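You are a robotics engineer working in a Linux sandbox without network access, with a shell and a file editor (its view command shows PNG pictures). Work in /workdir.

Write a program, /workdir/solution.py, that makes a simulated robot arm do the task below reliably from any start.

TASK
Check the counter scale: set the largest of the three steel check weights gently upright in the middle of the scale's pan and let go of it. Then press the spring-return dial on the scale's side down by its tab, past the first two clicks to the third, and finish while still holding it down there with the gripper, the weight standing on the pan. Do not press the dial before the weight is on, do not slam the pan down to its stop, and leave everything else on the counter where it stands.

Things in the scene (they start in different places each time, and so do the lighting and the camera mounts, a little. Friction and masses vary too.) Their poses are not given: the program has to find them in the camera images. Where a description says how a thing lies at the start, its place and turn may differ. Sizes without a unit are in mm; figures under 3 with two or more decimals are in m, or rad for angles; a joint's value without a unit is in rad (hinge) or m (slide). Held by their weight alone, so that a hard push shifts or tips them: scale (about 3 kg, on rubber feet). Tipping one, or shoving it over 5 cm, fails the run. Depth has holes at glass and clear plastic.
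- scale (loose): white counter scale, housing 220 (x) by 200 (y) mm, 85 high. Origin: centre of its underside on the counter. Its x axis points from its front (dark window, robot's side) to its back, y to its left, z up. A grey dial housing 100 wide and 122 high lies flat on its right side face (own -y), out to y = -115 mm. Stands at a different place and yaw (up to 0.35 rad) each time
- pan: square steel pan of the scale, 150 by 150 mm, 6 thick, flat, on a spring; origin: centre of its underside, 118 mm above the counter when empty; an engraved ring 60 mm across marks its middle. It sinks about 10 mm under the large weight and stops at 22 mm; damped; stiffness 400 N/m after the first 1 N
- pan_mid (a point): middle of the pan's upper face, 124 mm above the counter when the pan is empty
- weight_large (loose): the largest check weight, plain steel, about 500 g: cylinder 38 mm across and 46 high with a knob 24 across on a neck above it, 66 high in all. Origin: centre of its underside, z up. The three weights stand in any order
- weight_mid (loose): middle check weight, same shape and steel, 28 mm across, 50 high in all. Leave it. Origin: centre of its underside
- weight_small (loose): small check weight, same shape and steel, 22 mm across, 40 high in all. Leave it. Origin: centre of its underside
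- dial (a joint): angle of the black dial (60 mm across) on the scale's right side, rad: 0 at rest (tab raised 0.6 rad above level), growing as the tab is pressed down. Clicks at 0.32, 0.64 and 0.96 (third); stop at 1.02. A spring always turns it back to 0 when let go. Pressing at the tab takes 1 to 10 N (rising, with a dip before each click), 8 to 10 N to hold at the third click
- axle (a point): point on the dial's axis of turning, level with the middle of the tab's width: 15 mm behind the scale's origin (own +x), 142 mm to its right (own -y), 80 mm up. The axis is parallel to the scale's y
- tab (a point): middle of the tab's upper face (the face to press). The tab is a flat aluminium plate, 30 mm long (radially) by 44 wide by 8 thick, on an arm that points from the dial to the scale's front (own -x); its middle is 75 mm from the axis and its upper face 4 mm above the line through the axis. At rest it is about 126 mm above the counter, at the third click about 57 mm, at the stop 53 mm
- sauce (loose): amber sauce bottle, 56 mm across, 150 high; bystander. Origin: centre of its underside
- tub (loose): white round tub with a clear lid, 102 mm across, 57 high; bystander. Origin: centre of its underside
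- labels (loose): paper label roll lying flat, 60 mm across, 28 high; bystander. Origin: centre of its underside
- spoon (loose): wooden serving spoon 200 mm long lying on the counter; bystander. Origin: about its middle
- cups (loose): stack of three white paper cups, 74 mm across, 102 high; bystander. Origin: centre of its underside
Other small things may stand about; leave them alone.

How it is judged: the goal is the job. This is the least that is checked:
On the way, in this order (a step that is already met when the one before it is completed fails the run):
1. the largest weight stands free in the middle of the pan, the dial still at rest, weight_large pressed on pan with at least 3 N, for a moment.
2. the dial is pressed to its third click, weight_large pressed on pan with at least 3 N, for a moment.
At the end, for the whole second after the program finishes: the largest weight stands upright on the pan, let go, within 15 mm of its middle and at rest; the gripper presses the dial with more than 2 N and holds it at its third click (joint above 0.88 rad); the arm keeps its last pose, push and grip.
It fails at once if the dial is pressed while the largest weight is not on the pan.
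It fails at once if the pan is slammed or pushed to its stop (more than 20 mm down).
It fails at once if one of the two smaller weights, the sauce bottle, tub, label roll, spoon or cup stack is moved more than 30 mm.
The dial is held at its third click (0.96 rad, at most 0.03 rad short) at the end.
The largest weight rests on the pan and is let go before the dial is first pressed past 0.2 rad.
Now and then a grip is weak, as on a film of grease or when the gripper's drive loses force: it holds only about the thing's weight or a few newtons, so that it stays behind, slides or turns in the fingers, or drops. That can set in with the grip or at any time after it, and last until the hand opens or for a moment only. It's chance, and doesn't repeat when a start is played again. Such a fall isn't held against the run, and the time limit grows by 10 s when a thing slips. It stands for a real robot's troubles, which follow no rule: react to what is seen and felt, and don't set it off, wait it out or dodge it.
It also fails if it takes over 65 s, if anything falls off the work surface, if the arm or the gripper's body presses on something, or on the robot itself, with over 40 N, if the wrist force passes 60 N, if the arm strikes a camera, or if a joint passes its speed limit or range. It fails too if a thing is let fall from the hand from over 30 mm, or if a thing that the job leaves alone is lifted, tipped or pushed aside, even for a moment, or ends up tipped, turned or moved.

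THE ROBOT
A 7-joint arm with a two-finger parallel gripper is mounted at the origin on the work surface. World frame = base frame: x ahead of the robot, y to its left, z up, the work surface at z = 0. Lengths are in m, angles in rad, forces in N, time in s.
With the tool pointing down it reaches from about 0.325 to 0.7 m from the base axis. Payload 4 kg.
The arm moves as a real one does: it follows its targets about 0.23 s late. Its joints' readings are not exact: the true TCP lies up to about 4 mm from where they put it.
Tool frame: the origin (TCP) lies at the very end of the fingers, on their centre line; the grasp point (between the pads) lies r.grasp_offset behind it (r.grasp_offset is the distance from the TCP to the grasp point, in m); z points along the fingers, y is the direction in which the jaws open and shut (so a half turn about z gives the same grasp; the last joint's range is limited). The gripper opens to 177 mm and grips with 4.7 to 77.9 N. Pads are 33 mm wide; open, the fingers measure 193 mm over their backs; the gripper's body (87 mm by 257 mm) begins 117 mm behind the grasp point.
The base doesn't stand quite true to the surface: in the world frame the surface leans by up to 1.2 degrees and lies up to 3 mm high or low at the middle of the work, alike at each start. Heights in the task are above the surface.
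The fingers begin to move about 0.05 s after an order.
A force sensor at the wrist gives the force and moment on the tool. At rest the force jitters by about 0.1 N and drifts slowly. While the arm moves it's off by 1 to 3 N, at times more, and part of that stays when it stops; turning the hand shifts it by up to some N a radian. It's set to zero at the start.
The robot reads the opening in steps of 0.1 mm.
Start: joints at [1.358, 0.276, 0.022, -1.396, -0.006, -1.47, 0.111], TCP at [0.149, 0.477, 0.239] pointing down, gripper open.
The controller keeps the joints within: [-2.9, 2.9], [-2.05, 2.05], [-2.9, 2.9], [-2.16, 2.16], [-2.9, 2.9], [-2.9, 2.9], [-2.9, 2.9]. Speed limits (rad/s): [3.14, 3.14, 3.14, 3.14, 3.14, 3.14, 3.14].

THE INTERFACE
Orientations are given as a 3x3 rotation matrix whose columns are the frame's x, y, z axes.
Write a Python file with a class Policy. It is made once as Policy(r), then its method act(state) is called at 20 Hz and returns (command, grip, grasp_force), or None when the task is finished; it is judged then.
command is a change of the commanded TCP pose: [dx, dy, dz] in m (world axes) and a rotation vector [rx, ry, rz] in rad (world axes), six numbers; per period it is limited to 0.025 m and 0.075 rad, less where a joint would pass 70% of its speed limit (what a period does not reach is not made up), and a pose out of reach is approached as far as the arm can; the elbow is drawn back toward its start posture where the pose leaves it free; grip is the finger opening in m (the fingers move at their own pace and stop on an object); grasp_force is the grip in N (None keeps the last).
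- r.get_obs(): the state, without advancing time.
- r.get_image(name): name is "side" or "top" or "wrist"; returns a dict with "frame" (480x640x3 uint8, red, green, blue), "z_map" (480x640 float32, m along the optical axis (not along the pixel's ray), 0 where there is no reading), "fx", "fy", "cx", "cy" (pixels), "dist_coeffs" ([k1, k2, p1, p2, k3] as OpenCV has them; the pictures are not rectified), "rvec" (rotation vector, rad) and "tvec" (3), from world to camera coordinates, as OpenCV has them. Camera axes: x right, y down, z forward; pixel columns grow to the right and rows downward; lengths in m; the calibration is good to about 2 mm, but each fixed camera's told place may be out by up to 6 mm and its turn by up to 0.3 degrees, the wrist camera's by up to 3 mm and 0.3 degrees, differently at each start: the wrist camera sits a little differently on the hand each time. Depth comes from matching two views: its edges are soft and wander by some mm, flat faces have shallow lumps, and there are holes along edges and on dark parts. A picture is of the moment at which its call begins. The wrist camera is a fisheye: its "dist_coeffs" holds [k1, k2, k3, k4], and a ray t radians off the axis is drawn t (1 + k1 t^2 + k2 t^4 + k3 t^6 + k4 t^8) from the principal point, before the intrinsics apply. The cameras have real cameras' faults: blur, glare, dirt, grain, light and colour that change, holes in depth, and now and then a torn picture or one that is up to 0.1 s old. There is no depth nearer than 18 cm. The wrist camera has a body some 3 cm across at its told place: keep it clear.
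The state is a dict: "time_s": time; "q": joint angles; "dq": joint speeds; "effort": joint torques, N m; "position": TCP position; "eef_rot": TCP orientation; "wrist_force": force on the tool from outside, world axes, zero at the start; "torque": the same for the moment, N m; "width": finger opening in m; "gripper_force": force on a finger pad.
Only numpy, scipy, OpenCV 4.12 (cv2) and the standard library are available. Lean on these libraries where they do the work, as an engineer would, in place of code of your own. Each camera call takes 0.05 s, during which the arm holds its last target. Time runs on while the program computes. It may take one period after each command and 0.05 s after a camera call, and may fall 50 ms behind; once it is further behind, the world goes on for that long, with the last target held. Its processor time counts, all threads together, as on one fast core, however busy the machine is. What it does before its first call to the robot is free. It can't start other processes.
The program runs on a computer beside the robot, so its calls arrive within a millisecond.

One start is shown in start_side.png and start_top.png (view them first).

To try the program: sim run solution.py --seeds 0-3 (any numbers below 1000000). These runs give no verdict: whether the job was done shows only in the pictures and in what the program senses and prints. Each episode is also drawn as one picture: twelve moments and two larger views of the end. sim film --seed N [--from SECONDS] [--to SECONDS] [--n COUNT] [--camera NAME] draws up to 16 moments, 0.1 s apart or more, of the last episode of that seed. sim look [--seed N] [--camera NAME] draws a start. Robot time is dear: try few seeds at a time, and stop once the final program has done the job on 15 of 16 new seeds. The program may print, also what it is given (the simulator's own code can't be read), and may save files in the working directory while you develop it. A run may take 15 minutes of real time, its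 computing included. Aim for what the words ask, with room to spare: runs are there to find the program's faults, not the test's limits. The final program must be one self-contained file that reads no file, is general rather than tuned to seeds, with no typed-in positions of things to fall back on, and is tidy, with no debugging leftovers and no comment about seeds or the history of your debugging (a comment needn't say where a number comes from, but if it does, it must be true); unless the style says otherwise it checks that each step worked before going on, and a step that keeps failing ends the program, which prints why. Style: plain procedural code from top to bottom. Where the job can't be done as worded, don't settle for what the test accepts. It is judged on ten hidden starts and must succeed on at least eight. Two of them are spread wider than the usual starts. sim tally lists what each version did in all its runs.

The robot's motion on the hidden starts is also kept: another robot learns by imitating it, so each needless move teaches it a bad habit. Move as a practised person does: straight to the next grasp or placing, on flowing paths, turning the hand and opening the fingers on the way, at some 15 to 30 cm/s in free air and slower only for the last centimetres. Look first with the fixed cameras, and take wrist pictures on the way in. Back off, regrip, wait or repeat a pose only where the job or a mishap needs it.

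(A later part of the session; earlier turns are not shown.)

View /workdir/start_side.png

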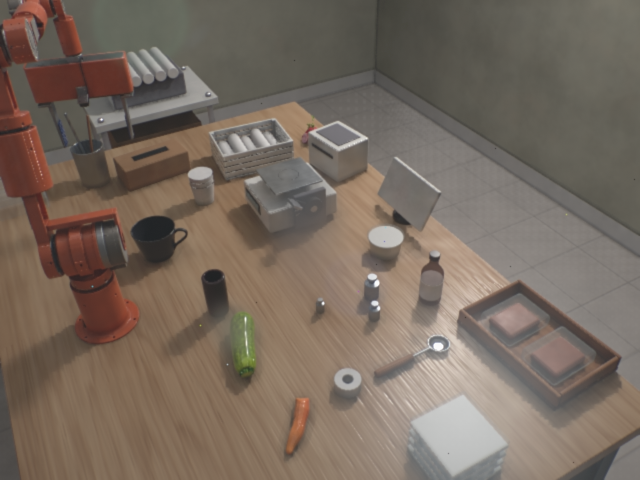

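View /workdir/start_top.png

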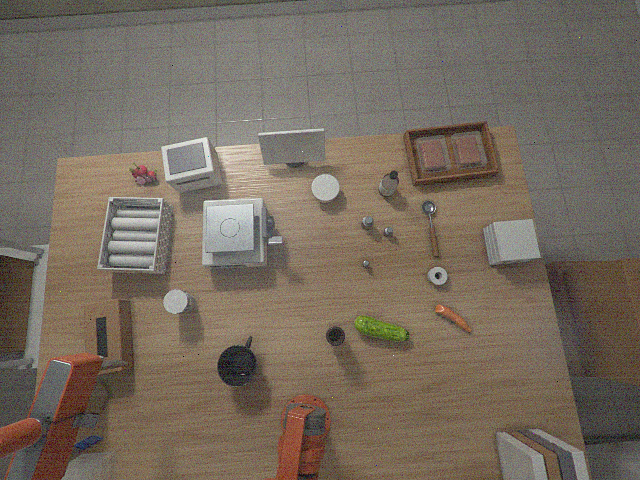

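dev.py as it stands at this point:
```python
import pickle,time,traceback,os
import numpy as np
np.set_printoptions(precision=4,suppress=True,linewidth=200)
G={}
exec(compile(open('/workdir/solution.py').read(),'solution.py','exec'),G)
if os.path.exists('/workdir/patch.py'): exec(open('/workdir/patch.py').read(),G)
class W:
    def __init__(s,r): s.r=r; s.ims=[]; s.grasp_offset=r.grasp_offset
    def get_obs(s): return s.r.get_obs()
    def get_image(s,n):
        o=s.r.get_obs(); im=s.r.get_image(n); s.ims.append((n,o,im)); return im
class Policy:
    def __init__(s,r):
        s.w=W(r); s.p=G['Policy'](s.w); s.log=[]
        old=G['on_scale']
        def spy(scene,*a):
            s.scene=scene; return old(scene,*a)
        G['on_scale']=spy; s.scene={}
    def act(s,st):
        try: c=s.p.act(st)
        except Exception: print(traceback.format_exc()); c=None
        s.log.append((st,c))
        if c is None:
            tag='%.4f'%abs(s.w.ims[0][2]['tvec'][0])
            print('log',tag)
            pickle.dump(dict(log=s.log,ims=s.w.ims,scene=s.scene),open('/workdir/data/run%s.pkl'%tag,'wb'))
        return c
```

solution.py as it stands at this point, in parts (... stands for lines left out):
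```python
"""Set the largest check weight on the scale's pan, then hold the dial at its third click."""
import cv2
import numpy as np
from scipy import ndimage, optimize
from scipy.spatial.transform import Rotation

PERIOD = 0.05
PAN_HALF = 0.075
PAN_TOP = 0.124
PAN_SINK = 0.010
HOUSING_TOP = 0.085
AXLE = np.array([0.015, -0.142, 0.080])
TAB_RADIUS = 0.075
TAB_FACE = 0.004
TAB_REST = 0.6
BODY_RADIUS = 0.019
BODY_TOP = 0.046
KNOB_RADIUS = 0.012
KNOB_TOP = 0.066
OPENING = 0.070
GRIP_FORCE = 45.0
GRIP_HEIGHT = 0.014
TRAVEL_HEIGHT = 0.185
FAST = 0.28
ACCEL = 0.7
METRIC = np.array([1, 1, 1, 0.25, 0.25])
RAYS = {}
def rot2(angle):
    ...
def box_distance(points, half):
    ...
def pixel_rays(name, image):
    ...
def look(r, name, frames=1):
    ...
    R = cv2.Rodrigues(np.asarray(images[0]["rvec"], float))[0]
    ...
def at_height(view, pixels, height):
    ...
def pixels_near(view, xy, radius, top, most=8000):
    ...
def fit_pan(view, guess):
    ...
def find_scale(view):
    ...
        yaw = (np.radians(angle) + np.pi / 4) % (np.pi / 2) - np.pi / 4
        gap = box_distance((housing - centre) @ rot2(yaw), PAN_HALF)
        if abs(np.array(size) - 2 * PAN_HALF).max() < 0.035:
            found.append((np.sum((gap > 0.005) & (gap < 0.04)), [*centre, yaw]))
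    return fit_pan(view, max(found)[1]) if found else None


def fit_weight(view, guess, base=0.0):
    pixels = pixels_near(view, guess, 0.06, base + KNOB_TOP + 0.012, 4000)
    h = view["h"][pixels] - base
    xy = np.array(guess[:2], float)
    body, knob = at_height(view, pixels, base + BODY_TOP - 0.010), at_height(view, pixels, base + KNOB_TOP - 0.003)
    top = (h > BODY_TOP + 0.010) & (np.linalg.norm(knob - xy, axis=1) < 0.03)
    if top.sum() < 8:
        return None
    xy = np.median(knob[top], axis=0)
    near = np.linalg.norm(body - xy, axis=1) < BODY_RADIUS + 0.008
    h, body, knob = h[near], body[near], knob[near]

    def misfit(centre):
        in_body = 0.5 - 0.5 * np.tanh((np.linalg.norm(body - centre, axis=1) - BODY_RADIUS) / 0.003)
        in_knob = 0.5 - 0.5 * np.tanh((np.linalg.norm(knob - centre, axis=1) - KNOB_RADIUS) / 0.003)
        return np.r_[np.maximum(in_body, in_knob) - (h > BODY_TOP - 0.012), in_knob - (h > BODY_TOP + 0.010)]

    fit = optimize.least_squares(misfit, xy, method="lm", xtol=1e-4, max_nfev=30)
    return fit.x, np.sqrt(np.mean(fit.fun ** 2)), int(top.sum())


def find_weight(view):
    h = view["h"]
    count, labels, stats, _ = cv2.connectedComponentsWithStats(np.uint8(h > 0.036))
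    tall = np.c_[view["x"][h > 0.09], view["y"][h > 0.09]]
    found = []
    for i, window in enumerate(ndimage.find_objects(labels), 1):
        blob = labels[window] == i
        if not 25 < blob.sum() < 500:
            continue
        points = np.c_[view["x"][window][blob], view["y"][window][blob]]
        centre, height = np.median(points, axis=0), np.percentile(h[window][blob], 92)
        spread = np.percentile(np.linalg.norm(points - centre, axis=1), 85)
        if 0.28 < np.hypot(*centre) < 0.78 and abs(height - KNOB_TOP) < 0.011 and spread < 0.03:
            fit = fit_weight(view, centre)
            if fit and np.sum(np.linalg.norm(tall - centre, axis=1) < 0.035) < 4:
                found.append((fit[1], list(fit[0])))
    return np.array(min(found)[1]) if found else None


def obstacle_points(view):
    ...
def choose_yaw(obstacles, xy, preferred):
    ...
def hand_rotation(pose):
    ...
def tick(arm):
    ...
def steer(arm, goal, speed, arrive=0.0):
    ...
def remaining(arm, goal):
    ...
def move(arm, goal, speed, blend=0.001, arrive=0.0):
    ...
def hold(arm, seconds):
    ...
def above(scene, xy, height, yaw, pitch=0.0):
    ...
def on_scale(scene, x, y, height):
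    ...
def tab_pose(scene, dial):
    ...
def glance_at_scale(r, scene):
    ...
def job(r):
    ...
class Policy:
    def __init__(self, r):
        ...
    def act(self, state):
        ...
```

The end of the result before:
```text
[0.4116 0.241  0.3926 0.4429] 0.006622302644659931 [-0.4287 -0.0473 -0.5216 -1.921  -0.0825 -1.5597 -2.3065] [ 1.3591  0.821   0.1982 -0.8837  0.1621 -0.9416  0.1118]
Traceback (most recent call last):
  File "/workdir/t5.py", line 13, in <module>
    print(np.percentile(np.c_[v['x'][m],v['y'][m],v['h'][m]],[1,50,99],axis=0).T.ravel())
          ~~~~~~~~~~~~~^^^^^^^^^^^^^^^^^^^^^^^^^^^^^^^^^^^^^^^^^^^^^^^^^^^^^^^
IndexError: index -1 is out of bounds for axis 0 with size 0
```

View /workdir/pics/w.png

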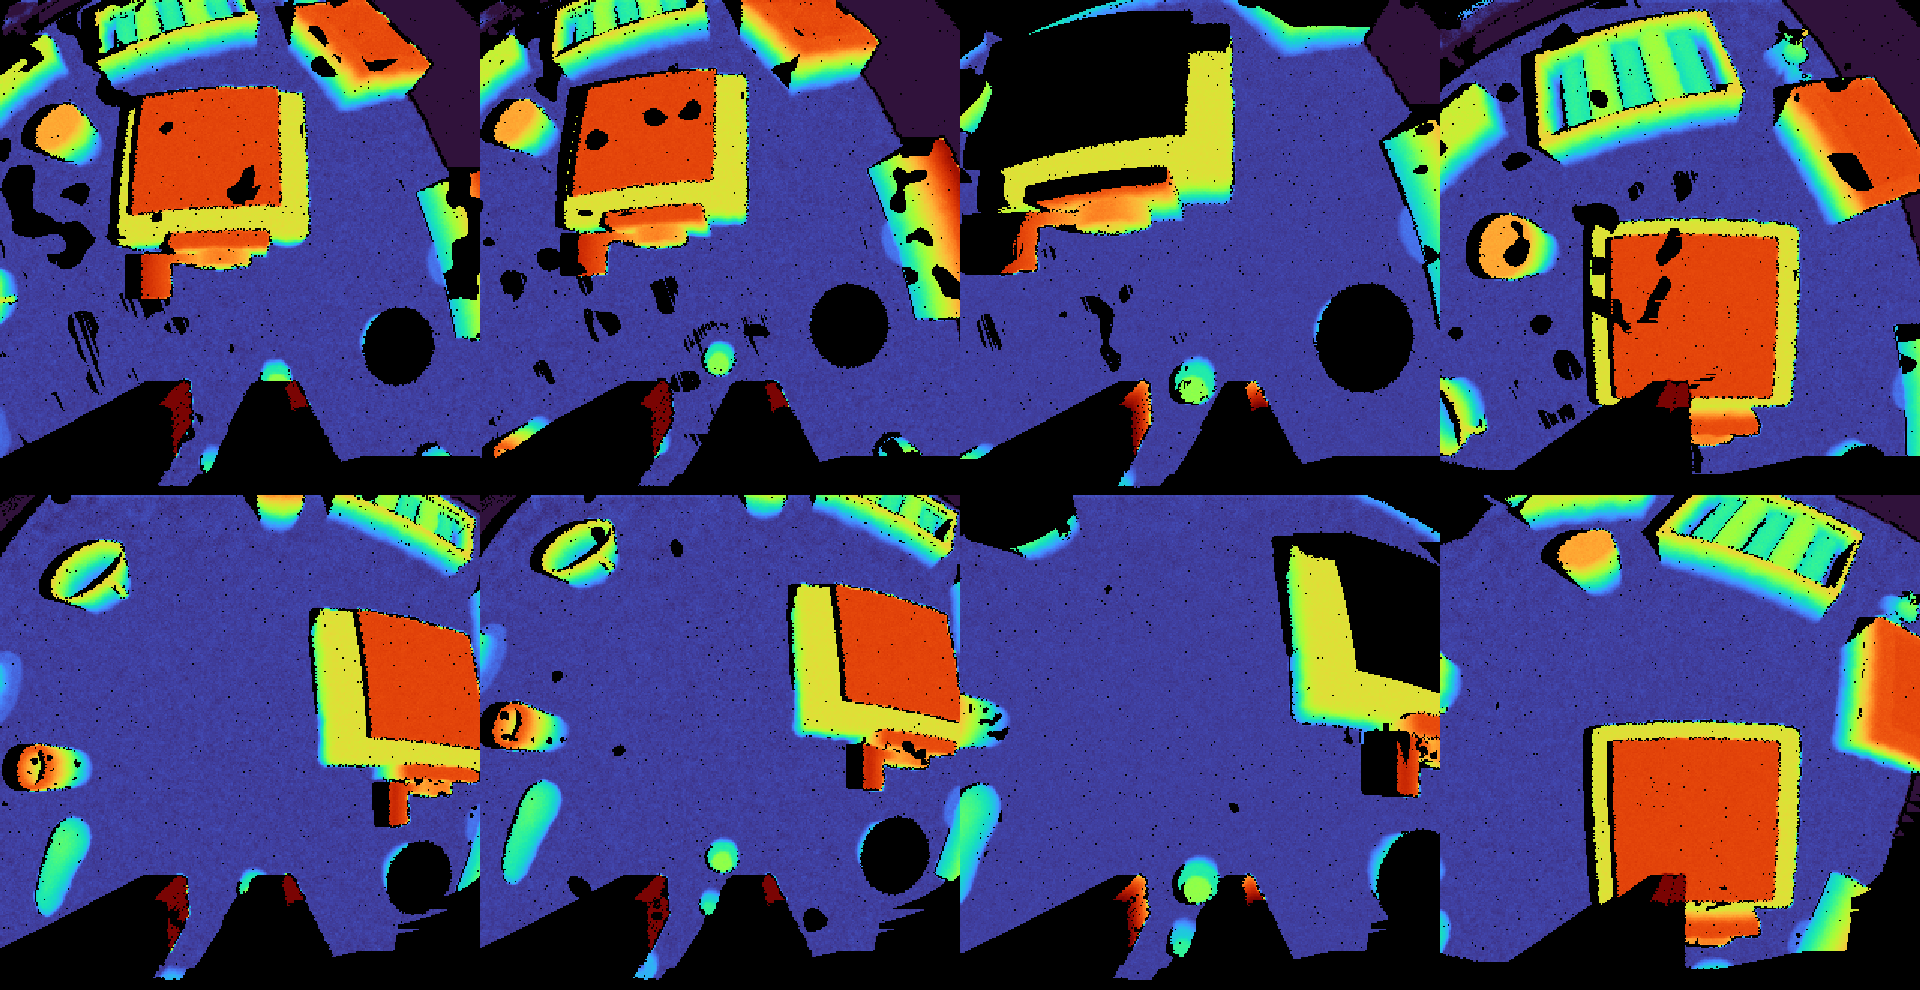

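```bash
cd /workdir; cp solution.py v1.py; cat > solution.py <<'E'
"""Set the largest check weight on the scale's pan, then hold the dial at its third click.

The top camera gives the layout, the wrist camera refines it on the way in, and the wrist force
tells when the weight is down and where the dial's clicks are. The steps are generators that
yield one command per period; job() at the bottom runs them in order.

A hand pose is [x, y, z, yaw, pitch]: yaw is the heading of the tool's x axis (the camera's
side) and pitch a lean about the jaw axis. "Height" always means height above the counter.
"""
import cv2
import numpy as np
from scipy import ndimage, optimize
from scipy.spatial.transform import Rotation

# The scale, in its own frame; the pan is centred on its origin.
PAN_HALF = 0.075
PAN_TOP = 0.124
PAN_SINK = 0.010
LOADED_PAN = PAN_TOP - PAN_SINK
HOUSING_TOP = 0.085
AXLE = np.array([0.015, -0.142, 0.080])
TAB_RADIUS = 0.075
TAB_FACE = 0.004
TAB_REST = 0.6
CLICK = 0.32
DIAL_GOAL = 3 * CLICK + 0.012

# The large weight.
BODY_RADIUS = 0.019
BODY_TOP = 0.046
KNOB_RADIUS = 0.012
KNOB_TOP = 0.066
CENTRED = 0.010

# The hand. Its parts are boxes (centre, half size) in the tool frame: open fingers, body, camera.
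OPENING = 0.070
HAND_PARTS = [([0, 0, -0.065], [0.017, OPENING / 2 + 0.015, 0.065]),
              ([0, 0, -0.180], [0.044, 0.129, 0.052]),
              ([0.079, 0.016, -0.226], [0.020, 0.020, 0.020])]
FINGERTIP = 0.005
FIRM_GRIP = 45.0
LIGHT_GRIP = 10.0
HOLDS_BODY = 0.034
HOLDS_NOTHING = 0.008
GRIP_HEIGHT = 0.014

# Motion. METRIC turns angles into lengths, so that one speed covers both.
PERIOD = 0.05
FAST = 0.28
ACCEL = 0.7
METRIC = np.array([1, 1, 1, 0.25, 0.25])
TRAVEL_HEIGHT = 0.190
SEARCH_HEIGHT = 0.235
ATTEMPTS = 5

RAYS = {}


class Failure(Exception):
    """A step that cannot be completed; it ends the program."""


# ---------------------------------------------------------------- geometry

def rot2(angle):
    return np.array([[np.cos(angle), -np.sin(angle)], [np.sin(angle), np.cos(angle)]])


def heading(angle):
    return np.array([np.cos(angle), np.sin(angle)])


def box_distance(points, half):
    """How far points lie outside a centred box (negative inside)."""
    return np.max(abs(points) - half, axis=-1)


def hand_rotation(pose):
    return Rotation.from_euler("ZYX", [pose[3], pose[4], np.pi])


def above(scene, xy, height, yaw, pitch=0.0):
    """The hand pose at a height over a place on the counter."""
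    return np.array([xy[0], xy[1], scene["plane"] @ [xy[0], xy[1], 1] + height, yaw, pitch])


def height_of(scene, position):
    return position[2] - scene["plane"] @ [position[0], position[1], 1]


def on_scale(scene, x, y, height):
    """The hand pose at a point of the scale's frame, with the jaws along the scale's x axis."""
    scale = scene["scale"]
    return above(scene, scale[:2] + rot2(scale[2]) @ [x, y], height, scale[2] + np.pi / 2)


def tab_point(dial):
    """(x, y, height) of the TCP on the scale when the shut fingertips rest on the tab's middle."""
    slope = TAB_REST - dial
    x = AXLE[0] - TAB_RADIUS * np.cos(slope) + TAB_FACE * np.sin(slope)
    z = AXLE[2] + TAB_RADIUS * np.sin(slope) + TAB_FACE * np.cos(slope)
    return x, AXLE[1] - 0.002, z + FINGERTIP * abs(np.tan(slope))


# ---------------------------------------------------------------- seeing

def pixel_rays(name, image):
    """Each pixel's ray in camera coordinates, scaled to unit depth."""
    if name not in RAYS:
        matrix = np.array([[image["fx"], 0, image["cx"]], [0, image["fy"], image["cy"]], [0, 0, 1]])
        grid = np.dstack(np.meshgrid(np.arange(160) * 4 + 1.5, np.arange(120) * 4 + 1.5))
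        undistort = cv2.fisheye.undistortPoints if name == "wrist" else cv2.undistortPoints
        xy = undistort(grid.reshape(-1, 1, 2), matrix, np.asarray(image["dist_coeffs"], float))
        xy = cv2.resize(np.clip(xy, -9, 9).reshape(120, 160, 2), (640, 480))
        RAYS[name] = np.dstack([xy, np.ones((480, 640))]).astype(np.float32)
    return RAYS[name]


def look(r, name, frames=1):
    """Take depth pictures: world x, y and height h per pixel (NaN in holes), and the counter's plane."""
    images = [r.get_image(name) for _ in range(frames)]
    depths = np.array([image["z_map"] for image in images])
    depth = depths.sum(0) / np.maximum((depths > 0).sum(0, dtype=np.float32), 1)
    depth[depth == 0] = np.nan
    to_world = cv2.Rodrigues(np.asarray(images[0]["rvec"], float))[0].T
    eye = -to_world @ images[0]["tvec"]
    rays = cv2.transform(pixel_rays(name, images[0]), to_world)
    x, y, z = (rays[..., i] * depth + np.float32(eye[i]) for i in range(3))

    xs, ys, zs = (a[::6, ::6].ravel() for a in (x, y, z))
    counter = (abs(zs) < 0.025) & (xs > 0.2) & (xs < 0.75) & (abs(ys) < 0.5)
    terms, zs = np.c_[xs, ys, np.ones(len(xs))][counter], zs[counter]
    inliers = np.ones(len(zs), bool)
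    for tolerance in (0.012, 0.007, 0.004, 0.004):
        plane = np.linalg.lstsq(terms[inliers], zs[inliers], rcond=None)[0]
        inliers = abs(zs - terms @ plane) < tolerance
    a, b, c = plane.astype(np.float32)
    return {"eye": eye, "rays": rays, "x": x, "y": y, "h": z - a * x - b * y - c, "plane": plane}


def points_of(view, pixels):
    return np.c_[view["x"][pixels], view["y"][pixels], view["h"][pixels]]


def at_height(view, pixels, height):
    """Where the pixels' rays cross a given height: sharper than the depth itself at an edge."""
    rays, eye, plane = view["rays"][pixels], view["eye"], view["plane"]
    normal = np.array([-plane[0], -plane[1], 1.0])
    reach = (height + plane[2] - eye @ normal) / (rays @ normal)
    return eye[:2] + rays[:, :2] * reach[:, None]


def pixels_near(view, xy, radius, ceiling, most):
    """At most so many pixels that show something near xy and lower than the ceiling."""
    near = (abs(view["x"] - float(xy[0])) < radius) & (abs(view["y"] - float(xy[1])) < radius)
    rows, columns = np.nonzero(near & (view["h"] < ceiling))
    step = len(rows) // most + 1
    return rows[::step], columns[::step]


def inside(distance, blur):
    """A soft step: 1 well inside an outline, 0 well outside."""
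    return 0.5 - 0.5 * np.tanh(distance / blur)


def fit_pan(view, guess):
    """Fit the empty pan's square outline near a guess: the scale's (x, y, yaw), or None."""
    pixels = pixels_near(view, guess, 0.2, PAN_TOP + 0.015, 20000)
    points = at_height(view, pixels, PAN_TOP)
    raised = np.clip((view["h"][pixels] - HOUSING_TOP) / (PAN_TOP - HOUSING_TOP), 0, 1)
    pose = np.array(guess, float)
    for band, blur in ((0.020, 0.008), (0.009, 0.004)):
        local = (points - pose[:2]) @ rot2(pose[2])
        rim = abs(box_distance(local, PAN_HALF)) < band
        if rim.sum() < 200:
            return None
        edge, seen = points[rim], raised[rim]
        fit = optimize.least_squares(
            lambda p: inside(box_distance((edge - p[:2]) @ rot2(p[2]), PAN_HALF), blur) - seen,
            pose, method="lm", xtol=1e-4, max_nfev=40)
        pose = fit.x
    per_side = np.sum(np.c_[local[rim], -local[rim]] > PAN_HALF - band, axis=0)
    return pose if np.mean(fit.fun ** 2) < 0.08 and np.sort(per_side)[1] >= 40 else None


def find_scale(view):
    """The pan is the square of its size and height that has a ledge of the housing around it."""
    level = cv2.medianBlur(np.uint8(abs(view["h"] - PAN_TOP) < 0.012), 3)
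    level = cv2.morphologyEx(level, cv2.MORPH_OPEN, np.ones((7, 7), np.uint8))
    _, labels, stats, _ = cv2.connectedComponentsWithStats(level)
    ledge = points_of(view, abs(view["h"] - HOUSING_TOP) < 0.008)[:, :2]
    found = []
    for label in np.flatnonzero(stats[1:, cv2.CC_STAT_AREA] > 500) + 1:
        centre, size, angle = cv2.minAreaRect(np.float32(at_height(view, labels == label, PAN_TOP)))
        yaw = (np.radians(angle) + np.pi / 4) % (np.pi / 2) - np.pi / 4
        gap = box_distance((ledge - centre) @ rot2(yaw), PAN_HALF)
        support = np.sum((gap > 0.005) & (gap < 0.04))
        if abs(np.array(size) - 2 * PAN_HALF).max() < 0.035 and support > 250:
            found.append((support, [*centre, yaw]))
    return fit_pan(view, max(found)[1]) if found else None


def fit_weight(view, guess, base=0.0):
    """Fit the large weight's body and knob, upright on the height `base` near a guess: xy, or None."""
    pixels = pixels_near(view, guess, 0.06, base + KNOB_TOP + 0.012, 4000)
    h = view["h"][pixels] - base
    body = at_height(view, pixels, base + BODY_TOP - 0.010)
    knob = at_height(view, pixels, base + KNOB_TOP - 0.003)
    is_body, is_knob = h > BODY_TOP - 0.012, h > BODY_TOP + 0.010
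    top = is_knob & (np.linalg.norm(knob - guess, axis=1) < 0.03)
    if top.sum() < 8:
        return None
    start = np.median(knob[top], axis=0)
    near = np.linalg.norm(body - start, axis=1) < BODY_RADIUS + 0.008
    if near.sum() < 40:
        return None

    def misfit(xy):
        in_body = inside(np.linalg.norm(body[near] - xy, axis=1) - BODY_RADIUS, 0.003)
        in_knob = inside(np.linalg.norm(knob[near] - xy, axis=1) - KNOB_RADIUS, 0.003)
        return np.r_[np.maximum(in_body, in_knob) - is_body[near], in_knob - is_knob[near]]

    fit = optimize.least_squares(misfit, start, method="lm", xtol=1e-4, max_nfev=30)
    return fit.x if np.mean(fit.fun ** 2) < 0.09 else None


def blobs(view, mask, fewest):
    """The points of each connected patch of a mask."""
    labels = cv2.connectedComponents(np.uint8(mask))[1]
    for label, window in enumerate(ndimage.find_objects(labels), 1):
        rows, columns = np.nonzero(labels[window] == label)
        if len(rows) >= fewest:
            yield points_of(view, (rows + window[0].start, columns + window[1].start))


def find_weight(view):
    """The large weight is the free-standing thing of its height and shape within reach."""
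    tall = points_of(view, view["h"] > 0.09)[:, :2]
    found = []
    for points in blobs(view, view["h"] > 0.036, 25):
        centre = np.median(points[:, :2], axis=0)
        spread = np.percentile(np.linalg.norm(points[:, :2] - centre, axis=1), 85)
        height_error = abs(np.percentile(points[:, 2], 92) - KNOB_TOP)
        if not (0.28 < np.hypot(*centre) < 0.78 and height_error < 0.011 and spread < 0.03):
            continue
        xy = fit_weight(view, centre)
        if xy is not None and np.sum(np.linalg.norm(tall - centre, axis=1) < 0.035) < 4:
            found.append((height_error + abs(spread - BODY_RADIUS), list(xy)))
    return np.array(min(found)[1]) if found else None


def find_obstacles(view, weight):
    """(x, y, height) of all but the weight. Wide holes in depth are clear things and count too."""
    holes = cv2.morphologyEx(np.uint8(np.isnan(view["h"])), cv2.MORPH_OPEN, np.ones((11, 11), np.uint8))
    holes = at_height(view, holes > 0, 0.06)
    points = np.r_[points_of(view, view["h"] > 0.012), np.c_[holes, np.full(len(holes), 0.06)]]
    in_reach = (points[:, 0] > 0.1) & (np.hypot(points[:, 0], points[:, 1]) < 0.95)
    return points[in_reach & (np.linalg.norm(points[:, :2] - weight, axis=1) > BODY_RADIUS + 0.012)]


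def survey(r):
    """Lay out the scene with the top camera; the side camera stands in for what it misses."""
    for _ in range(3):
        top = look(r, "top", 2)
        scale, weight = find_scale(top), find_weight(top)
        if scale is None or weight is None:
            side = look(r, "side", 2)
            scale = find_scale(side) if scale is None else scale
            weight = find_weight(side) if weight is None else weight
        if scale is not None and weight is not None:
            return {"plane": top["plane"], "scale": scale, "top_scale": scale, "weight": weight,
                    "obstacles": find_obstacles(top, weight)}
    raise Failure("cannot find the " + ("scale" if scale is None else "large weight"))


def top_error(scene):
    """What must be added to a place seen by the top camera to agree with the wrist camera."""
    return scene["scale"][:2] - scene["top_scale"][:2]


def refine_scale(r, scene):
    """Correct the scale's pose and the counter's plane from a wrist picture; True if it worked."""
    view = look(r, "wrist")
    pose = fit_pan(view, scene["scale"])
    if pose is None or np.linalg.norm(pose[:2] - scene["top_scale"][:2]) > 0.03:
        return False
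    scene["scale"], scene["plane"] = pose, view["plane"]
    return True


def spot_weight(view, scene):
    """Find the weight after a slip, as the largest thing that the survey did not show.

    Returns its place, the height it rests on and, if it is lying, its knob's heading; or None.
    """
    cell, size = 0.004, 512
    known = scene["obstacles"]
    ground = np.zeros((size, size), np.float32)
    np.maximum.at(ground, tuple(((known[:, :2] + top_error(scene)) / cell + size / 2).astype(int).T), known[:, 2])
    ground = cv2.dilate(ground, np.ones((5, 5), np.uint8))
    new = (view["h"] > 0.015) & (view["h"] < 0.2) & (view["x"] > 0.15) & (np.hypot(view["x"], view["y"]) < 0.78)
    points = points_of(view, new)
    new[new] = points[:, 2] > ground[tuple((points[:, :2] / cell + size / 2).astype(int).T)] + 0.008

    found = []
    for points in blobs(view, new, 40):
        centre = np.median(points[:, :2], axis=0)
        on_pan = box_distance((centre - scene["scale"][:2]) @ rot2(scene["scale"][2]), PAN_HALF) < 0
        base = LOADED_PAN if on_pan else 0.0
        top = np.percentile(points[:, 2], 92) - base
        area = len(np.unique((points[:, :2] // cell), axis=0)) * cell ** 2
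        upright = fit_weight(view, centre, base) if abs(top - KNOB_TOP) < 0.012 else None
        if upright is not None:
            found.append((area, {"xy": upright, "base": base, "knob": None}))
        elif abs(top - 2 * BODY_RADIUS) < 0.006 and 0.001 < area < 0.004:
            # The body makes the highest ridge; the knob reaches out beyond one of its ends.
            ridge = points[points[:, 2] > base + top - 0.005, :2]
            middle = ridge.mean(axis=0)
            axis = np.linalg.eigh(np.cov(ridge.T))[1][:, 1]
            along = (points[points[:, 2] > base + 0.026, :2] - middle) @ axis
            axis *= np.sign(np.percentile(along, [1, 99]).sum())
            found.append((area, {"xy": middle, "base": base, "knob": np.arctan2(axis[1], axis[0])}))
    return max(found, key=lambda item: item[0])[1] if found else None


# ---------------------------------------------------------------- planning

def clearance(scene, xy, height, yaw, pitch=0.0):
    """The gap between the open hand and the nearest obstacle, ignoring two stray points."""
    offsets = scene["obstacles"] - [*(xy - top_error(scene)), height]
    offsets = offsets[(abs(offsets[:, :2]).max(axis=1) < 0.2 + 0.1 * abs(pitch)) & (offsets[:, 2] > -0.006)]
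    local = offsets @ hand_rotation([0, 0, 0, yaw, pitch]).as_matrix()
    gaps = np.min([box_distance(local - centre, half) for centre, half in HAND_PARTS], axis=0)
    return np.partition(np.r_[gaps, 1, 1, 1], 2)[2]


def wrist_range(xy):
    """The hand yaws, more than a half turn of them, that keep the last joint well within its limits."""
    return np.arctan2(xy[1], xy[0]) + np.array([-0.9, 2.4])


def grasp_yaw(scene, weight):
    """The yaw with room for the hand that is nearest to the one needed at the scale."""
    preferred = scene["scale"][2] + np.pi / 2
    yaws = np.arange(*wrist_range(weight["xy"]), 0.12)
    room = [min(clearance(scene, weight["xy"], weight["base"] + GRIP_HEIGHT, yaw), 0.022) for yaw in yaws]
    return yaws[np.argmax(room - 0.003 * abs(yaws - preferred))]


def clear_spot(scene, near):
    """A place and yaw with room to lean the hand both ways, across the arm's plane."""
    options = []
    for radius in (0.42, 0.47, 0.52, 0.57):
        for azimuth in np.arange(-0.8, 0.5, 0.1):
            xy, yaw = radius * heading(azimuth), azimuth + np.pi / 2
            room = min(clearance(scene, xy, 0.012, yaw, pitch) for pitch in (-np.pi / 4, 0, np.pi / 4))
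            options.append((min(room, 0.03) - 0.02 * np.linalg.norm(xy - near), room, list(xy), yaw))
    _, room, xy, yaw = max(options)
    if room < 0.008:
        raise Failure("no room to stand the fallen weight up")
    return np.array(xy), yaw


# ---------------------------------------------------------------- moving

def start_arm(state):
    yaw = Rotation.from_matrix(state["eef_rot"]).as_euler("ZYX")[0]
    return {"state": state, "pose": np.r_[state["position"], yaw, 0.0], "velocity": np.zeros(5),
            "grip": OPENING, "force": FIRM_GRIP, "free": True,
            "trail": np.tile(state["position"], (8, 1)), "lift": [state["wrist_force"][2]]}


def tick(arm):
    """Send one period's command and take in the new state."""
    step = arm["velocity"] * PERIOD
    turn = (hand_rotation(arm["pose"] + step) * hand_rotation(arm["pose"]).inv()).as_rotvec()
    arm["pose"] = arm["pose"] + step
    arm["trail"] = np.vstack([arm["trail"][1:], arm["pose"][:3]])
    arm["state"] = yield np.r_[step[:3], turn], arm["grip"], arm["force"]
    arm["lift"].append(arm["state"]["wrist_force"][2])
    # Commands are relative, so the target is only known by dead reckoning. In slow, free motion
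    # the TCP lies at the mean of the recent targets, and any difference corrects the reckoning.
    if arm["free"]:
        travel = np.ptp(arm["trail"], axis=0)
        slow = np.array([travel[:2].max(), travel[:2].max(), travel.max()]) < 0.02
        correction = 0.15 * slow * (arm["state"]["position"] - arm["trail"][:7].mean(axis=0))
        arm["pose"][:3] += correction
        arm["trail"] += correction


def remaining(arm, goal):
    return np.linalg.norm((goal - arm["pose"]) * METRIC)


def steer(arm, goal, speed, arrive=0.0):
    """One period toward a goal, with limited acceleration, braking to the speed `arrive`."""
    distance = max(remaining(arm, goal), 1e-9)
    speed = min(speed, np.sqrt(arrive ** 2 + 1.2 * ACCEL * distance), max(arrive, 0.6 * distance / PERIOD))
    change = (goal - arm["pose"]) * speed / distance - arm["velocity"]
    arm["velocity"] += change * min(1, ACCEL * PERIOD / max(np.linalg.norm(change * METRIC), 1e-9))
    yield from tick(arm)


def move(arm, goal, speed, blend=0.001, arrive=0.0, unless=None):
    """Head for a goal until within `blend` of it, so that the next move rounds the corner.

    Returns False if cut short by the test `unless`.
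    """
    deadline = arm["state"]["time_s"] + 3 + 2 * remaining(arm, goal) / speed
    while remaining(arm, goal) > blend:
        if unless and unless(arm):
            return False
        if arm["state"]["time_s"] > deadline:
            raise Failure("the arm cannot reach %s" % goal[:3].round(3))
        yield from steer(arm, goal, speed, arrive)
    return True


def halt(arm, seconds):
    """Brake, and stay there until the time is up."""
    for _ in range(round(seconds / PERIOD)):
        yield from steer(arm, arm["pose"], 0.0)


def slipped(arm):
    """The fingers have come off the weight's body, or have lost their force."""
    return arm["state"]["width"] < HOLDS_BODY or arm["state"]["gripper_force"] < 0.3 * arm["force"]


def empty(arm):
    return arm["state"]["width"] < HOLDS_NOTHING


# ---------------------------------------------------------------- handling the weight

def grip(arm, goal):
    """Settle at a pose and close on the weight's body; True if it is firmly held."""
    yield from move(arm, goal, 0.12, 0.003)
    for _ in range(20):
        if np.linalg.norm(arm["state"]["position"] - goal[:3]) < 0.007:
            break
        yield from steer(arm, goal, 0.05)
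    # The arm is stiff: it must have stopped sinking by the time the pads bite.
    arm["free"] = False
    goal = arm["pose"].copy()
    goal[2] = arm["state"]["position"][2] - 0.004
    arm["grip"], arm["force"] = 0.0, FIRM_GRIP
    for _ in range(12):
        yield from steer(arm, goal, 0.05)
        if arm["state"]["gripper_force"] > 0.5 * FIRM_GRIP or arm["state"]["width"] < HOLDS_BODY:
            break
    return not slipped(arm) and arm["state"]["width"] < 2 * BODY_RADIUS + 0.004


def release(arm):
    arm["grip"] = OPENING
    for _ in range(30):
        yield from halt(arm, PERIOD)
        if arm["state"]["width"] > 2 * BODY_RADIUS + 0.008:
            arm["free"] = True
            return
    raise Failure("the gripper does not open")


def set_down(arm, touch, sink):
    """Lower the weight until the surface bears it, and let go.

    It should touch at the pose `touch`, or earlier if it has slid in the fingers; the surface
    then gives way by `sink`. On a hard surface a slow pace and a light grip limit the force.
    """
    speed = 0.05 if sink else 0.015
    arm["force"] = FIRM_GRIP if sink else LIGHT_GRIP
    carried = np.median(arm["lift"][-12:])
    planned = touch[2] - sink
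    goal = np.r_[touch[:2], planned, touch[3:]]
    touching = False
    for _ in range(200):
        yield from steer(arm, goal, speed)
        z = arm["state"]["position"][2]
        borne = np.mean(arm["lift"][-2:]) - carried
        if borne > 1.8 and not touching:
            touching, arm["free"] = True, False
            goal[2] = max(z - 0.7 * sink, planned - 0.005)
        arrived = z < goal[2] + 0.002
        if empty(arm) or (arrived and borne > 3.2) or z < planned - 0.005:
            break
        if arrived:
            touching = False
            goal[2] = max(min(planned, goal[2] - 0.001), planned - 0.008)
    else:
        raise Failure("the weight does not come to rest on the surface")
    yield from release(arm)


def pick(r, arm, scene, weight):
    """Come down over the upright weight, correcting from wrist pictures, and grip it."""
    base, yaw = weight["base"], grasp_yaw(scene, weight)
    over = above(scene, weight["xy"], max(TRAVEL_HEIGHT, base + 0.11), yaw)
    if np.linalg.norm(((over - arm["pose"]) * METRIC)[[0, 1, 3, 4]]) > 0.04:
        yield from move(arm, over, FAST, 0.05, 0.1)
    seen = False
    for height in (0.115, 0.085, 0.085, 0.085):
        if seen and arm["pose"][2] < above(scene, weight["xy"], base + 0.09, yaw)[2]:
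            break
        if height_of(scene, arm["pose"]) > base + height:
            yield from move(arm, above(scene, weight["xy"], base + height - 0.012, yaw), 0.15, 0.012, 0.1)
        else:
            yield from halt(arm, 0.15)
        view = look(r, "wrist")
        xy = fit_weight(view, weight["xy"], base)
        if xy is not None:
            weight["xy"], scene["plane"], seen = xy, view["plane"], True
    if not seen:
        return False
    yield from move(arm, above(scene, weight["xy"], base + 0.055, yaw), 0.15, 0.012, 0.1)
    held = yield from grip(arm, above(scene, weight["xy"], base + GRIP_HEIGHT, yaw))
    if not held:
        yield from release(arm)
    return held


def carry_to_pan(r, arm, scene, weight):
    """Carry the gripped weight to the middle of the pan and set it down; False if it was not got there."""
    base, yaw = weight["base"], arm["pose"][3]
    reach = height_of(scene, arm["state"]["position"]) - base
    start = arm["pose"][:2].copy()
    held = yield from move(arm, above(scene, start, TRAVEL_HEIGHT, yaw), 0.22, 0.04, 0.15, unless=slipped)
    arm["free"] = True
    if not held:
        # It is slipping over the place it came from: put it back there for a new grip.
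        yield from halt(arm, 0.3)
        if not empty(arm):
            yield from move(arm, above(scene, start, base + KNOB_TOP + 0.01, yaw), 0.12, 0.003, unless=empty)
            yield from set_down(arm, above(scene, start, base + reach, yaw), PAN_SINK if base else 0.0)
        return False

    held = yield from move(arm, on_scale(scene, 0, 0, TRAVEL_HEIGHT), 0.25, 0.1, unless=slipped)
    if held:
        refine_scale(r, scene)
        held = yield from move(arm, on_scale(scene, 0, 0, TRAVEL_HEIGHT), 0.25, 0.015, unless=slipped)
    if not held:
        # While it still hangs in the fingers, go on high enough for its whole length.
        if not (yield from move(arm, on_scale(scene, 0, 0, SEARCH_HEIGHT - 0.02), 0.15, 0.005, unless=empty)):
            return False
    yield from set_down(arm, on_scale(scene, 0, 0, PAN_TOP + reach), PAN_SINK)
    weight["xy"], weight["base"] = scene["scale"][:2], LOADED_PAN
    return True


def is_placed(scene, weight):
    return (weight["base"] == LOADED_PAN and weight["knob"] is None
            and np.linalg.norm(weight["xy"] - scene["scale"][:2]) < CENTRED)


def leave_for_tab(r, arm, scene):
    """Slide the open fingers off the weight toward the tab; True if the weight is seen well placed."""
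    if height_of(scene, arm["pose"]) < LOADED_PAN + KNOB_TOP + 0.02:
        yield from move(arm, on_scale(scene, 0, -0.055, 0.175), 0.2, 0.015, 0.15)
    over_tab = on_scale(scene, *tab_point(0)[:2], 0.165)
    yield from move(arm, over_tab, 0.2, 0.06, 0.1)
    arm["grip"], arm["force"] = 0.0, FIRM_GRIP
    yield from move(arm, over_tab, 0.2, 0.012, 0.06)
    for _ in range(3):
        xy = fit_weight(look(r, "wrist"), scene["scale"][:2], LOADED_PAN)
        if xy is not None:
            return is_placed(scene, {"xy": xy, "base": LOADED_PAN, "knob": None})
        yield from halt(arm, 0.1)
    return False


def find_again(r, arm, scene, weight):
    """After a mishap: see where the weight has come to rest, and how it lies."""
    arm["grip"], arm["free"] = OPENING, True
    yield from halt(arm, 0.3)
    yaw, here = arm["pose"][3], arm["pose"][:2].copy()
    if np.linalg.norm(here - weight["xy"]) < 0.03:
        if height_of(scene, arm["pose"]) < weight["base"] + 0.09:
            yield from move(arm, above(scene, here, weight["base"] + 0.11, yaw), 0.15)
        yield from halt(arm, 0.3)
        xy = fit_weight(look(r, "wrist"), weight["xy"], weight["base"])
        if xy is not None:
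            return {"xy": xy, "base": weight["base"], "knob": None}

    yield from move(arm, above(scene, here, SEARCH_HEIGHT, yaw), 0.2, 0.02)
    vantage, last = here, None
    for _ in range(8):
        yield from move(arm, above(scene, vantage, SEARCH_HEIGHT, yaw), FAST)
        yield from halt(arm, 0.3)
        seen = spot_weight(look(r, "wrist"), scene)
        if seen and last and np.linalg.norm(seen["xy"] - last["xy"]) < 0.004:
            return seen
        last = seen
        seen = seen or spot_weight(look(r, "side"), scene) or spot_weight(look(r, "top"), scene)
        # The wrist camera has a free view a little ahead of the fingers.
        wanted = (seen["xy"] if seen else scene["weight"]) - 0.04 * heading(yaw)
        if np.linalg.norm(wanted - vantage) > 0.03:
            vantage = wanted * np.clip(np.hypot(*wanted), 0.36, 0.68) / np.hypot(*wanted)
            yaw = np.clip(yaw, *wrist_range(vantage))
    raise Failure("the weight slipped, and it cannot be found at rest within reach")


def stand_up(arm, scene, weight):
    """Lay the fallen weight in a clear place, grip it with the hand leaning and lean the other way."""
    xy, base = weight["xy"], weight["base"]
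    lowest = wrist_range(xy)[0]
    yaw = lowest + (weight["knob"] - lowest) % np.pi
    knob_side = np.sign(np.cos(yaw - weight["knob"]))
    if clearance(scene, xy, base + 0.02, yaw) < 0:
        raise Failure("the fallen weight lies too close to something else to be gripped")
    spot, spot_yaw = clear_spot(scene, xy)

    yield from move(arm, above(scene, xy, TRAVEL_HEIGHT, yaw), FAST, 0.01)
    if not (yield from grip(arm, above(scene, xy, base + 0.008, yaw))):
        return (yield from release(arm))
    reach = height_of(scene, arm["state"]["position"]) - base
    for goal, blend in ((above(scene, xy, TRAVEL_HEIGHT, yaw), 0.04),
                        (above(scene, spot, TRAVEL_HEIGHT, spot_yaw), 0.03),
                        (above(scene, spot, reach + 0.008, spot_yaw), 0.002)):
        if not (yield from move(arm, goal, 0.22, blend, unless=empty)):
            return
        arm["free"] = True
    yield from set_down(arm, above(scene, spot, reach, spot_yaw), 0.0)
    weight["xy"], weight["base"] = spot, 0.0

    lean = knob_side * np.pi / 4
    yield from move(arm, above(scene, spot, BODY_RADIUS + 0.004, spot_yaw, lean), 0.2, 0.005)
    if not (yield from grip(arm, above(scene, spot, BODY_RADIUS, spot_yaw, lean))):
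        return (yield from release(arm))
    for goal, blend in ((above(scene, spot, 0.045, spot_yaw, lean), 0.008),
                        (above(scene, spot, 0.045, spot_yaw, -lean), 0.005),
                        (above(scene, spot, BODY_TOP / 2 + 0.008, spot_yaw, -lean), 0.002)):
        if not (yield from move(arm, goal, 0.2, blend, unless=empty)):
            return
    yield from set_down(arm, above(scene, spot, BODY_TOP / 2, spot_yaw, -lean), 0.0)


# ---------------------------------------------------------------- the dial

def click_offset(angles, forces):
    """How far the dial is ahead of the angle reckoned from the hand's height.

    The force is a ramp with a ripple that dips before each click and rises through it, so the
    ripple's phase tells the true angle. Returns None until a full ripple has been felt.
    """
    angles, forces = np.array(angles), np.array(forces)
    recent = (angles > max(0.12, angles[-1] - 1.5 * CLICK)) & (angles < 3 * CLICK)
    if recent.sum() < 10 or np.ptp(angles[recent]) < CLICK:
        return None
    a = angles[recent]
    phase = 2 * np.pi * a / CLICK
    terms = np.c_[np.ones(len(a)), a, np.sin(phase), np.cos(phase)]
    _, _, sine, cosine = np.linalg.lstsq(terms, forces[recent], rcond=None)[0]
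    return np.arctan2(cosine, sine) * CLICK / (2 * np.pi) if np.hypot(sine, cosine) > 0.5 else None


def press_dial(arm, scene):
    """Push the tab down along its arc, feeling the clicks, and stop at the third."""
    yield from move(arm, on_scale(scene, *tab_point(-0.02)), 0.07, 0.003, 0.04)
    arm["free"] = False
    unloaded = np.median(arm["lift"][-8:])
    arc = np.linspace(1.2, -0.2, 141)
    heights = [tab_point(dial)[2] for dial in arc]
    angles, forces = [], []
    ordered, offset, limit, settled = 0.0, None, np.inf, 0
    for _ in range(160):
        reckoned = np.interp(height_of(scene, arm["state"]["position"]), heights, arc)
        force = arm["lift"][-1] - unloaded
        if force > 15 and reckoned < 0.8:
            raise Failure("the tab is blocked before the third click")
        if force > 15:
            limit = min(limit, reckoned - 0.04)    # on the stop, which lies just past the click
        elif not angles or reckoned > angles[-1] + 0.003:
            angles.append(reckoned)
            forces.append(force)
            felt = click_offset(angles, forces)
            offset = offset if felt is None else felt
        goal = min(DIAL_GOAL - (offset or 0.0), limit)
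        if abs(goal - ordered) < 0.003 and abs(goal - reckoned) < 0.012:
            settled += 1
            if settled == 3:
                break
        ordered += np.clip(0.3 * (goal - ordered), -0.025, 0.025)
        arm["velocity"] = (on_scale(scene, *tab_point(ordered)) - arm["pose"]) / PERIOD
        yield from tick(arm)
    if offset is None or not 4 < force < 15:
        raise Failure("the dial was not felt at its third click (pressing with %.1f N)" % force)
    print("Done: the weight is on the pan and the dial is held at %.2f rad with %.1f N." % (reckoned + offset, force))


# ---------------------------------------------------------------- the job

def job(r):
    scene = survey(r)
    arm = start_arm(r.get_obs())
    weight = {"xy": scene["weight"], "base": 0.0, "knob": None}

    # Set off for the weight, and measure the scale with the wrist camera in passing.
    goal = above(scene, weight["xy"], TRAVEL_HEIGHT, grasp_yaw(scene, weight))
    for passed in (0.04, 0.09, 0.14):
        yield from move(arm, goal, FAST, 0.08,
                        unless=lambda a: a["state"]["position"][1] < scene["scale"][1] - passed)
        if refine_scale(r, scene):
            break
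    weight["xy"] = weight["xy"] + top_error(scene)

    # Get the weight onto the pan; after a slip, find it and try again.
    for _ in range(ATTEMPTS):
        if weight["knob"] is not None:
            yield from stand_up(arm, scene, weight)
        elif is_placed(scene, weight) or ((yield from pick(r, arm, scene, weight))
                                          and (yield from carry_to_pan(r, arm, scene, weight))):
            if (yield from leave_for_tab(r, arm, scene)):
                break
        print("The weight is not on the middle of the pan yet: looking for it.")
        weight = yield from find_again(r, arm, scene, weight)
    else:
        raise Failure("the weight was not on the middle of the pan after %d attempts" % ATTEMPTS)

    yield from press_dial(arm, scene)


class Policy:
    def __init__(self, r):
        self.steps = job(r)
        self.started = False

    def act(self, state):
        state, self.started = (state if self.started else None), True
        try:
            return self.steps.send(state)
        except StopIteration:
            return None
        except Failure as failure:
            print("Stopped:", failure)
            return None
E
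cat > patch.py <<'E'
def _spy(name):
    f=globals()[name]
    def g(*a,**k):
        o=f(*a,**k)
        if name!='click_offset': print(name,o)
        else: OFF.append(o)
        return o
    globals()[name]=g
OFF=[]
for _n in('fit_pan','fit_weight','spot_weight','grasp_yaw','clear_spot','click_offset'): _spy(_n)
_pd=press_dial
def press_dial(arm,scene):
    yield from _pd(arm,scene)
    print('offsets',np.array([o for o in OFF if o is not None])[::3],'h',height_of(scene,arm['state']['position']))
E
sim run dev.py --seeds 4-9
```

```text
seed 4: ran (15.3 s)
  peaks (forces smoothed over 0.04 s; joint_speed as a share of its limit): {'wrist_N': 9.28, 'joint_speed': 0.34}
  printed:
    fit_pan [ 0.6806  0.0312 -0.2937]
    fit_weight [ 0.4363 -0.284 ]
    grasp_yaw 1.2829613892038094
    fit_pan [ 0.6758  0.0371 -0.2863]
    grasp_yaw 1.2875624116568656
    fit_weight [ 0.438  -0.2797]
    fit_weight [ 0.438  -0.2798]
    fit_pan [ 0.6779  0.0352 -0.2844]
    fit_weight [0.6771 0.0381]
    Done: the weight is on the pan and the dial is held at 0.96 rad with 8.0 N.
    offsets [0.0244 0.0246 0.0202 0.0193 0.0151 0.0076 0.0052 0.0041 0.0024] h 0.059167033360891685
    log 0.1172
seed 5: ran (13.9 s)
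  peaks (forces smoothed over 0.04 s; joint_speed as a share of its limit): {'wrist_N': 9.58, 'joint_speed': 0.26}
  printed:
    fit_pan [ 0.6182  0.108  -0.1421]
    fit_weight [ 0.7012 -0.2793]
    fit_weight [ 0.5418 -0.11  ]
    grasp_yaw 1.4196307499839986
    fit_pan [ 0.6132  0.112  -0.1459]
    grasp_yaw 1.4248365040674416
    fit_weight [ 0.5376 -0.1059]
    fit_weight [ 0.5378 -0.1064]
    fit_pan [ 0.6142  0.1124 -0.1457]
    fit_weight [0.6143 0.1152]
    Done: the weight is on the pan and the dial is held at 0.97 rad with 7.8 N.
    offsets [ 0.0087  0.01    0.0109  0.0125  0.0088  0.0044  0.0026 -0.0002 -0.0021] h 0.058494160159656534
    log 0.0260
seed 6: ran (14.55 s)
  peaks (forces smoothed over 0.04 s; joint_speed as a share of its limit): {'wrist_N': 10.62, 'joint_speed': 0.28}
  printed:
    fit_pan [ 0.4764  0.1698 -0.0872]
    fit_weight [ 0.7039 -0.2895]
    fit_weight [ 0.541  -0.1501]
    grasp_yaw 1.4692975014552105
    fit_pan [ 0.4739  0.1716 -0.0803]
    grasp_yaw 1.4713074574032212
    fit_weight [ 0.5407 -0.1455]
    fit_weight [ 0.5408 -0.1456]
    fit_pan [ 0.4743  0.1719 -0.0806]
    fit_weight [0.4736 0.1735]
    Done: the weight is on the pan and the dial is held at 0.98 rad with 6.2 N.
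    offsets [-0.0427 -0.045  -0.0458 -0.0503 -0.0519 -0.0552 -0.0583 -0.0594 -0.0596 -0.0623] h 0.05393273995173802
    log 0.1042
seed 7: ran (15.35 s)
  peaks (forces smoothed over 0.04 s; joint_speed as a share of its limit): {'wrist_N': 9.81, 'joint_speed': 0.36}
  printed:
    fit_pan [ 0.4962  0.1513 -0.1858]
    fit_weight [ 0.4236 -0.3117]
    grasp_yaw 1.3456455181789357
    fit_pan [ 0.4904  0.1544 -0.1853]
    grasp_yaw 1.3438663820148702
    fit_weight [ 0.42   -0.3045]
    fit_weight [ 0.4198 -0.3044]
    fit_pan [ 0.4915  0.1545 -0.1844]
    fit_weight [0.4891 0.1567]
    Done: the weight is on the pan and the dial is held at 0.98 rad with 6.5 N.
    offsets [-0.0177 -0.0219 -0.023  -0.0276 -0.0291 -0.0367 -0.0436 -0.0454 -0.0469 -0.0469] h 0.05515223840423178
    log 0.1232
seed 8: ran (14.86 s, 0.06 s of it while the program computed)
  peaks (forces smoothed over 0.04 s; joint_speed as a share of its limit): {'wrist_N': 9.44, 'joint_speed': 0.31}
  printed:
    fit_pan [0.5383 0.1757 0.2175]
    fit_weight [ 0.6917 -0.2824]
    fit_weight [ 0.556  -0.2018]
    grasp_yaw 1.7517566067181163
    fit_pan [0.5313 0.1772 0.2026]
    grasp_yaw 1.7501233250665484
    fit_weight [ 0.5523 -0.199 ]
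    fit_weight [ 0.5522 -0.199 ]
    fit_pan [0.5324 0.1774 0.2041]
    fit_weight [0.5305 0.1784]
    Done: the weight is on the pan and the dial is held at 0.97 rad with 7.3 N.
    offsets [-0.0141 -0.0167 -0.0201 -0.022  -0.0255 -0.0287 -0.029  -0.0324 -0.0328 -0.0339] h 0.05610300951142289
    log 0.0384
seed 9: ran (14.3 s)
  peaks (forces smoothed over 0.04 s; joint_speed as a share of its limit): {'wrist_N': 10.31, 'joint_speed': 0.29}
  printed:
    fit_pan [0.5547 0.1456 0.1912]
    fit_weight [ 0.5902 -0.118 ]
    grasp_yaw 1.7826265184331254
    fit_pan [0.5417 0.1443 0.1997]
    grasp_yaw 1.776157537975723
    fit_weight [ 0.5792 -0.1192]
    fit_weight [ 0.5791 -0.1191]
    fit_pan [0.5425 0.1439 0.2022]
    fit_weight [0.5425 0.145 ]
    Done: the weight is on the pan and the dial is held at 0.97 rad with 7.0 N.
    offsets [-0.0437 -0.0444 -0.0439 -0.0442 -0.0447 -0.0497 -0.054  -0.0541 -0.0553 -0.0577] h 0.05459992926579818
    log 0.0543
seed 4 drawn, picture: /workdir/pics/film_20_4.png
seed 5 drawn, picture: /workdir/pics/film_20_5.png
seed 6 drawn, picture: /workdir/pics/film_20_6.png
seed 7 drawn, picture: /workdir/pics/film_20_7.png
seed 8 drawn, picture: /workdir/pics/film_20_8.png
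seed 9 drawn, picture: /workdir/pics/film_20_9.png
6 run
```

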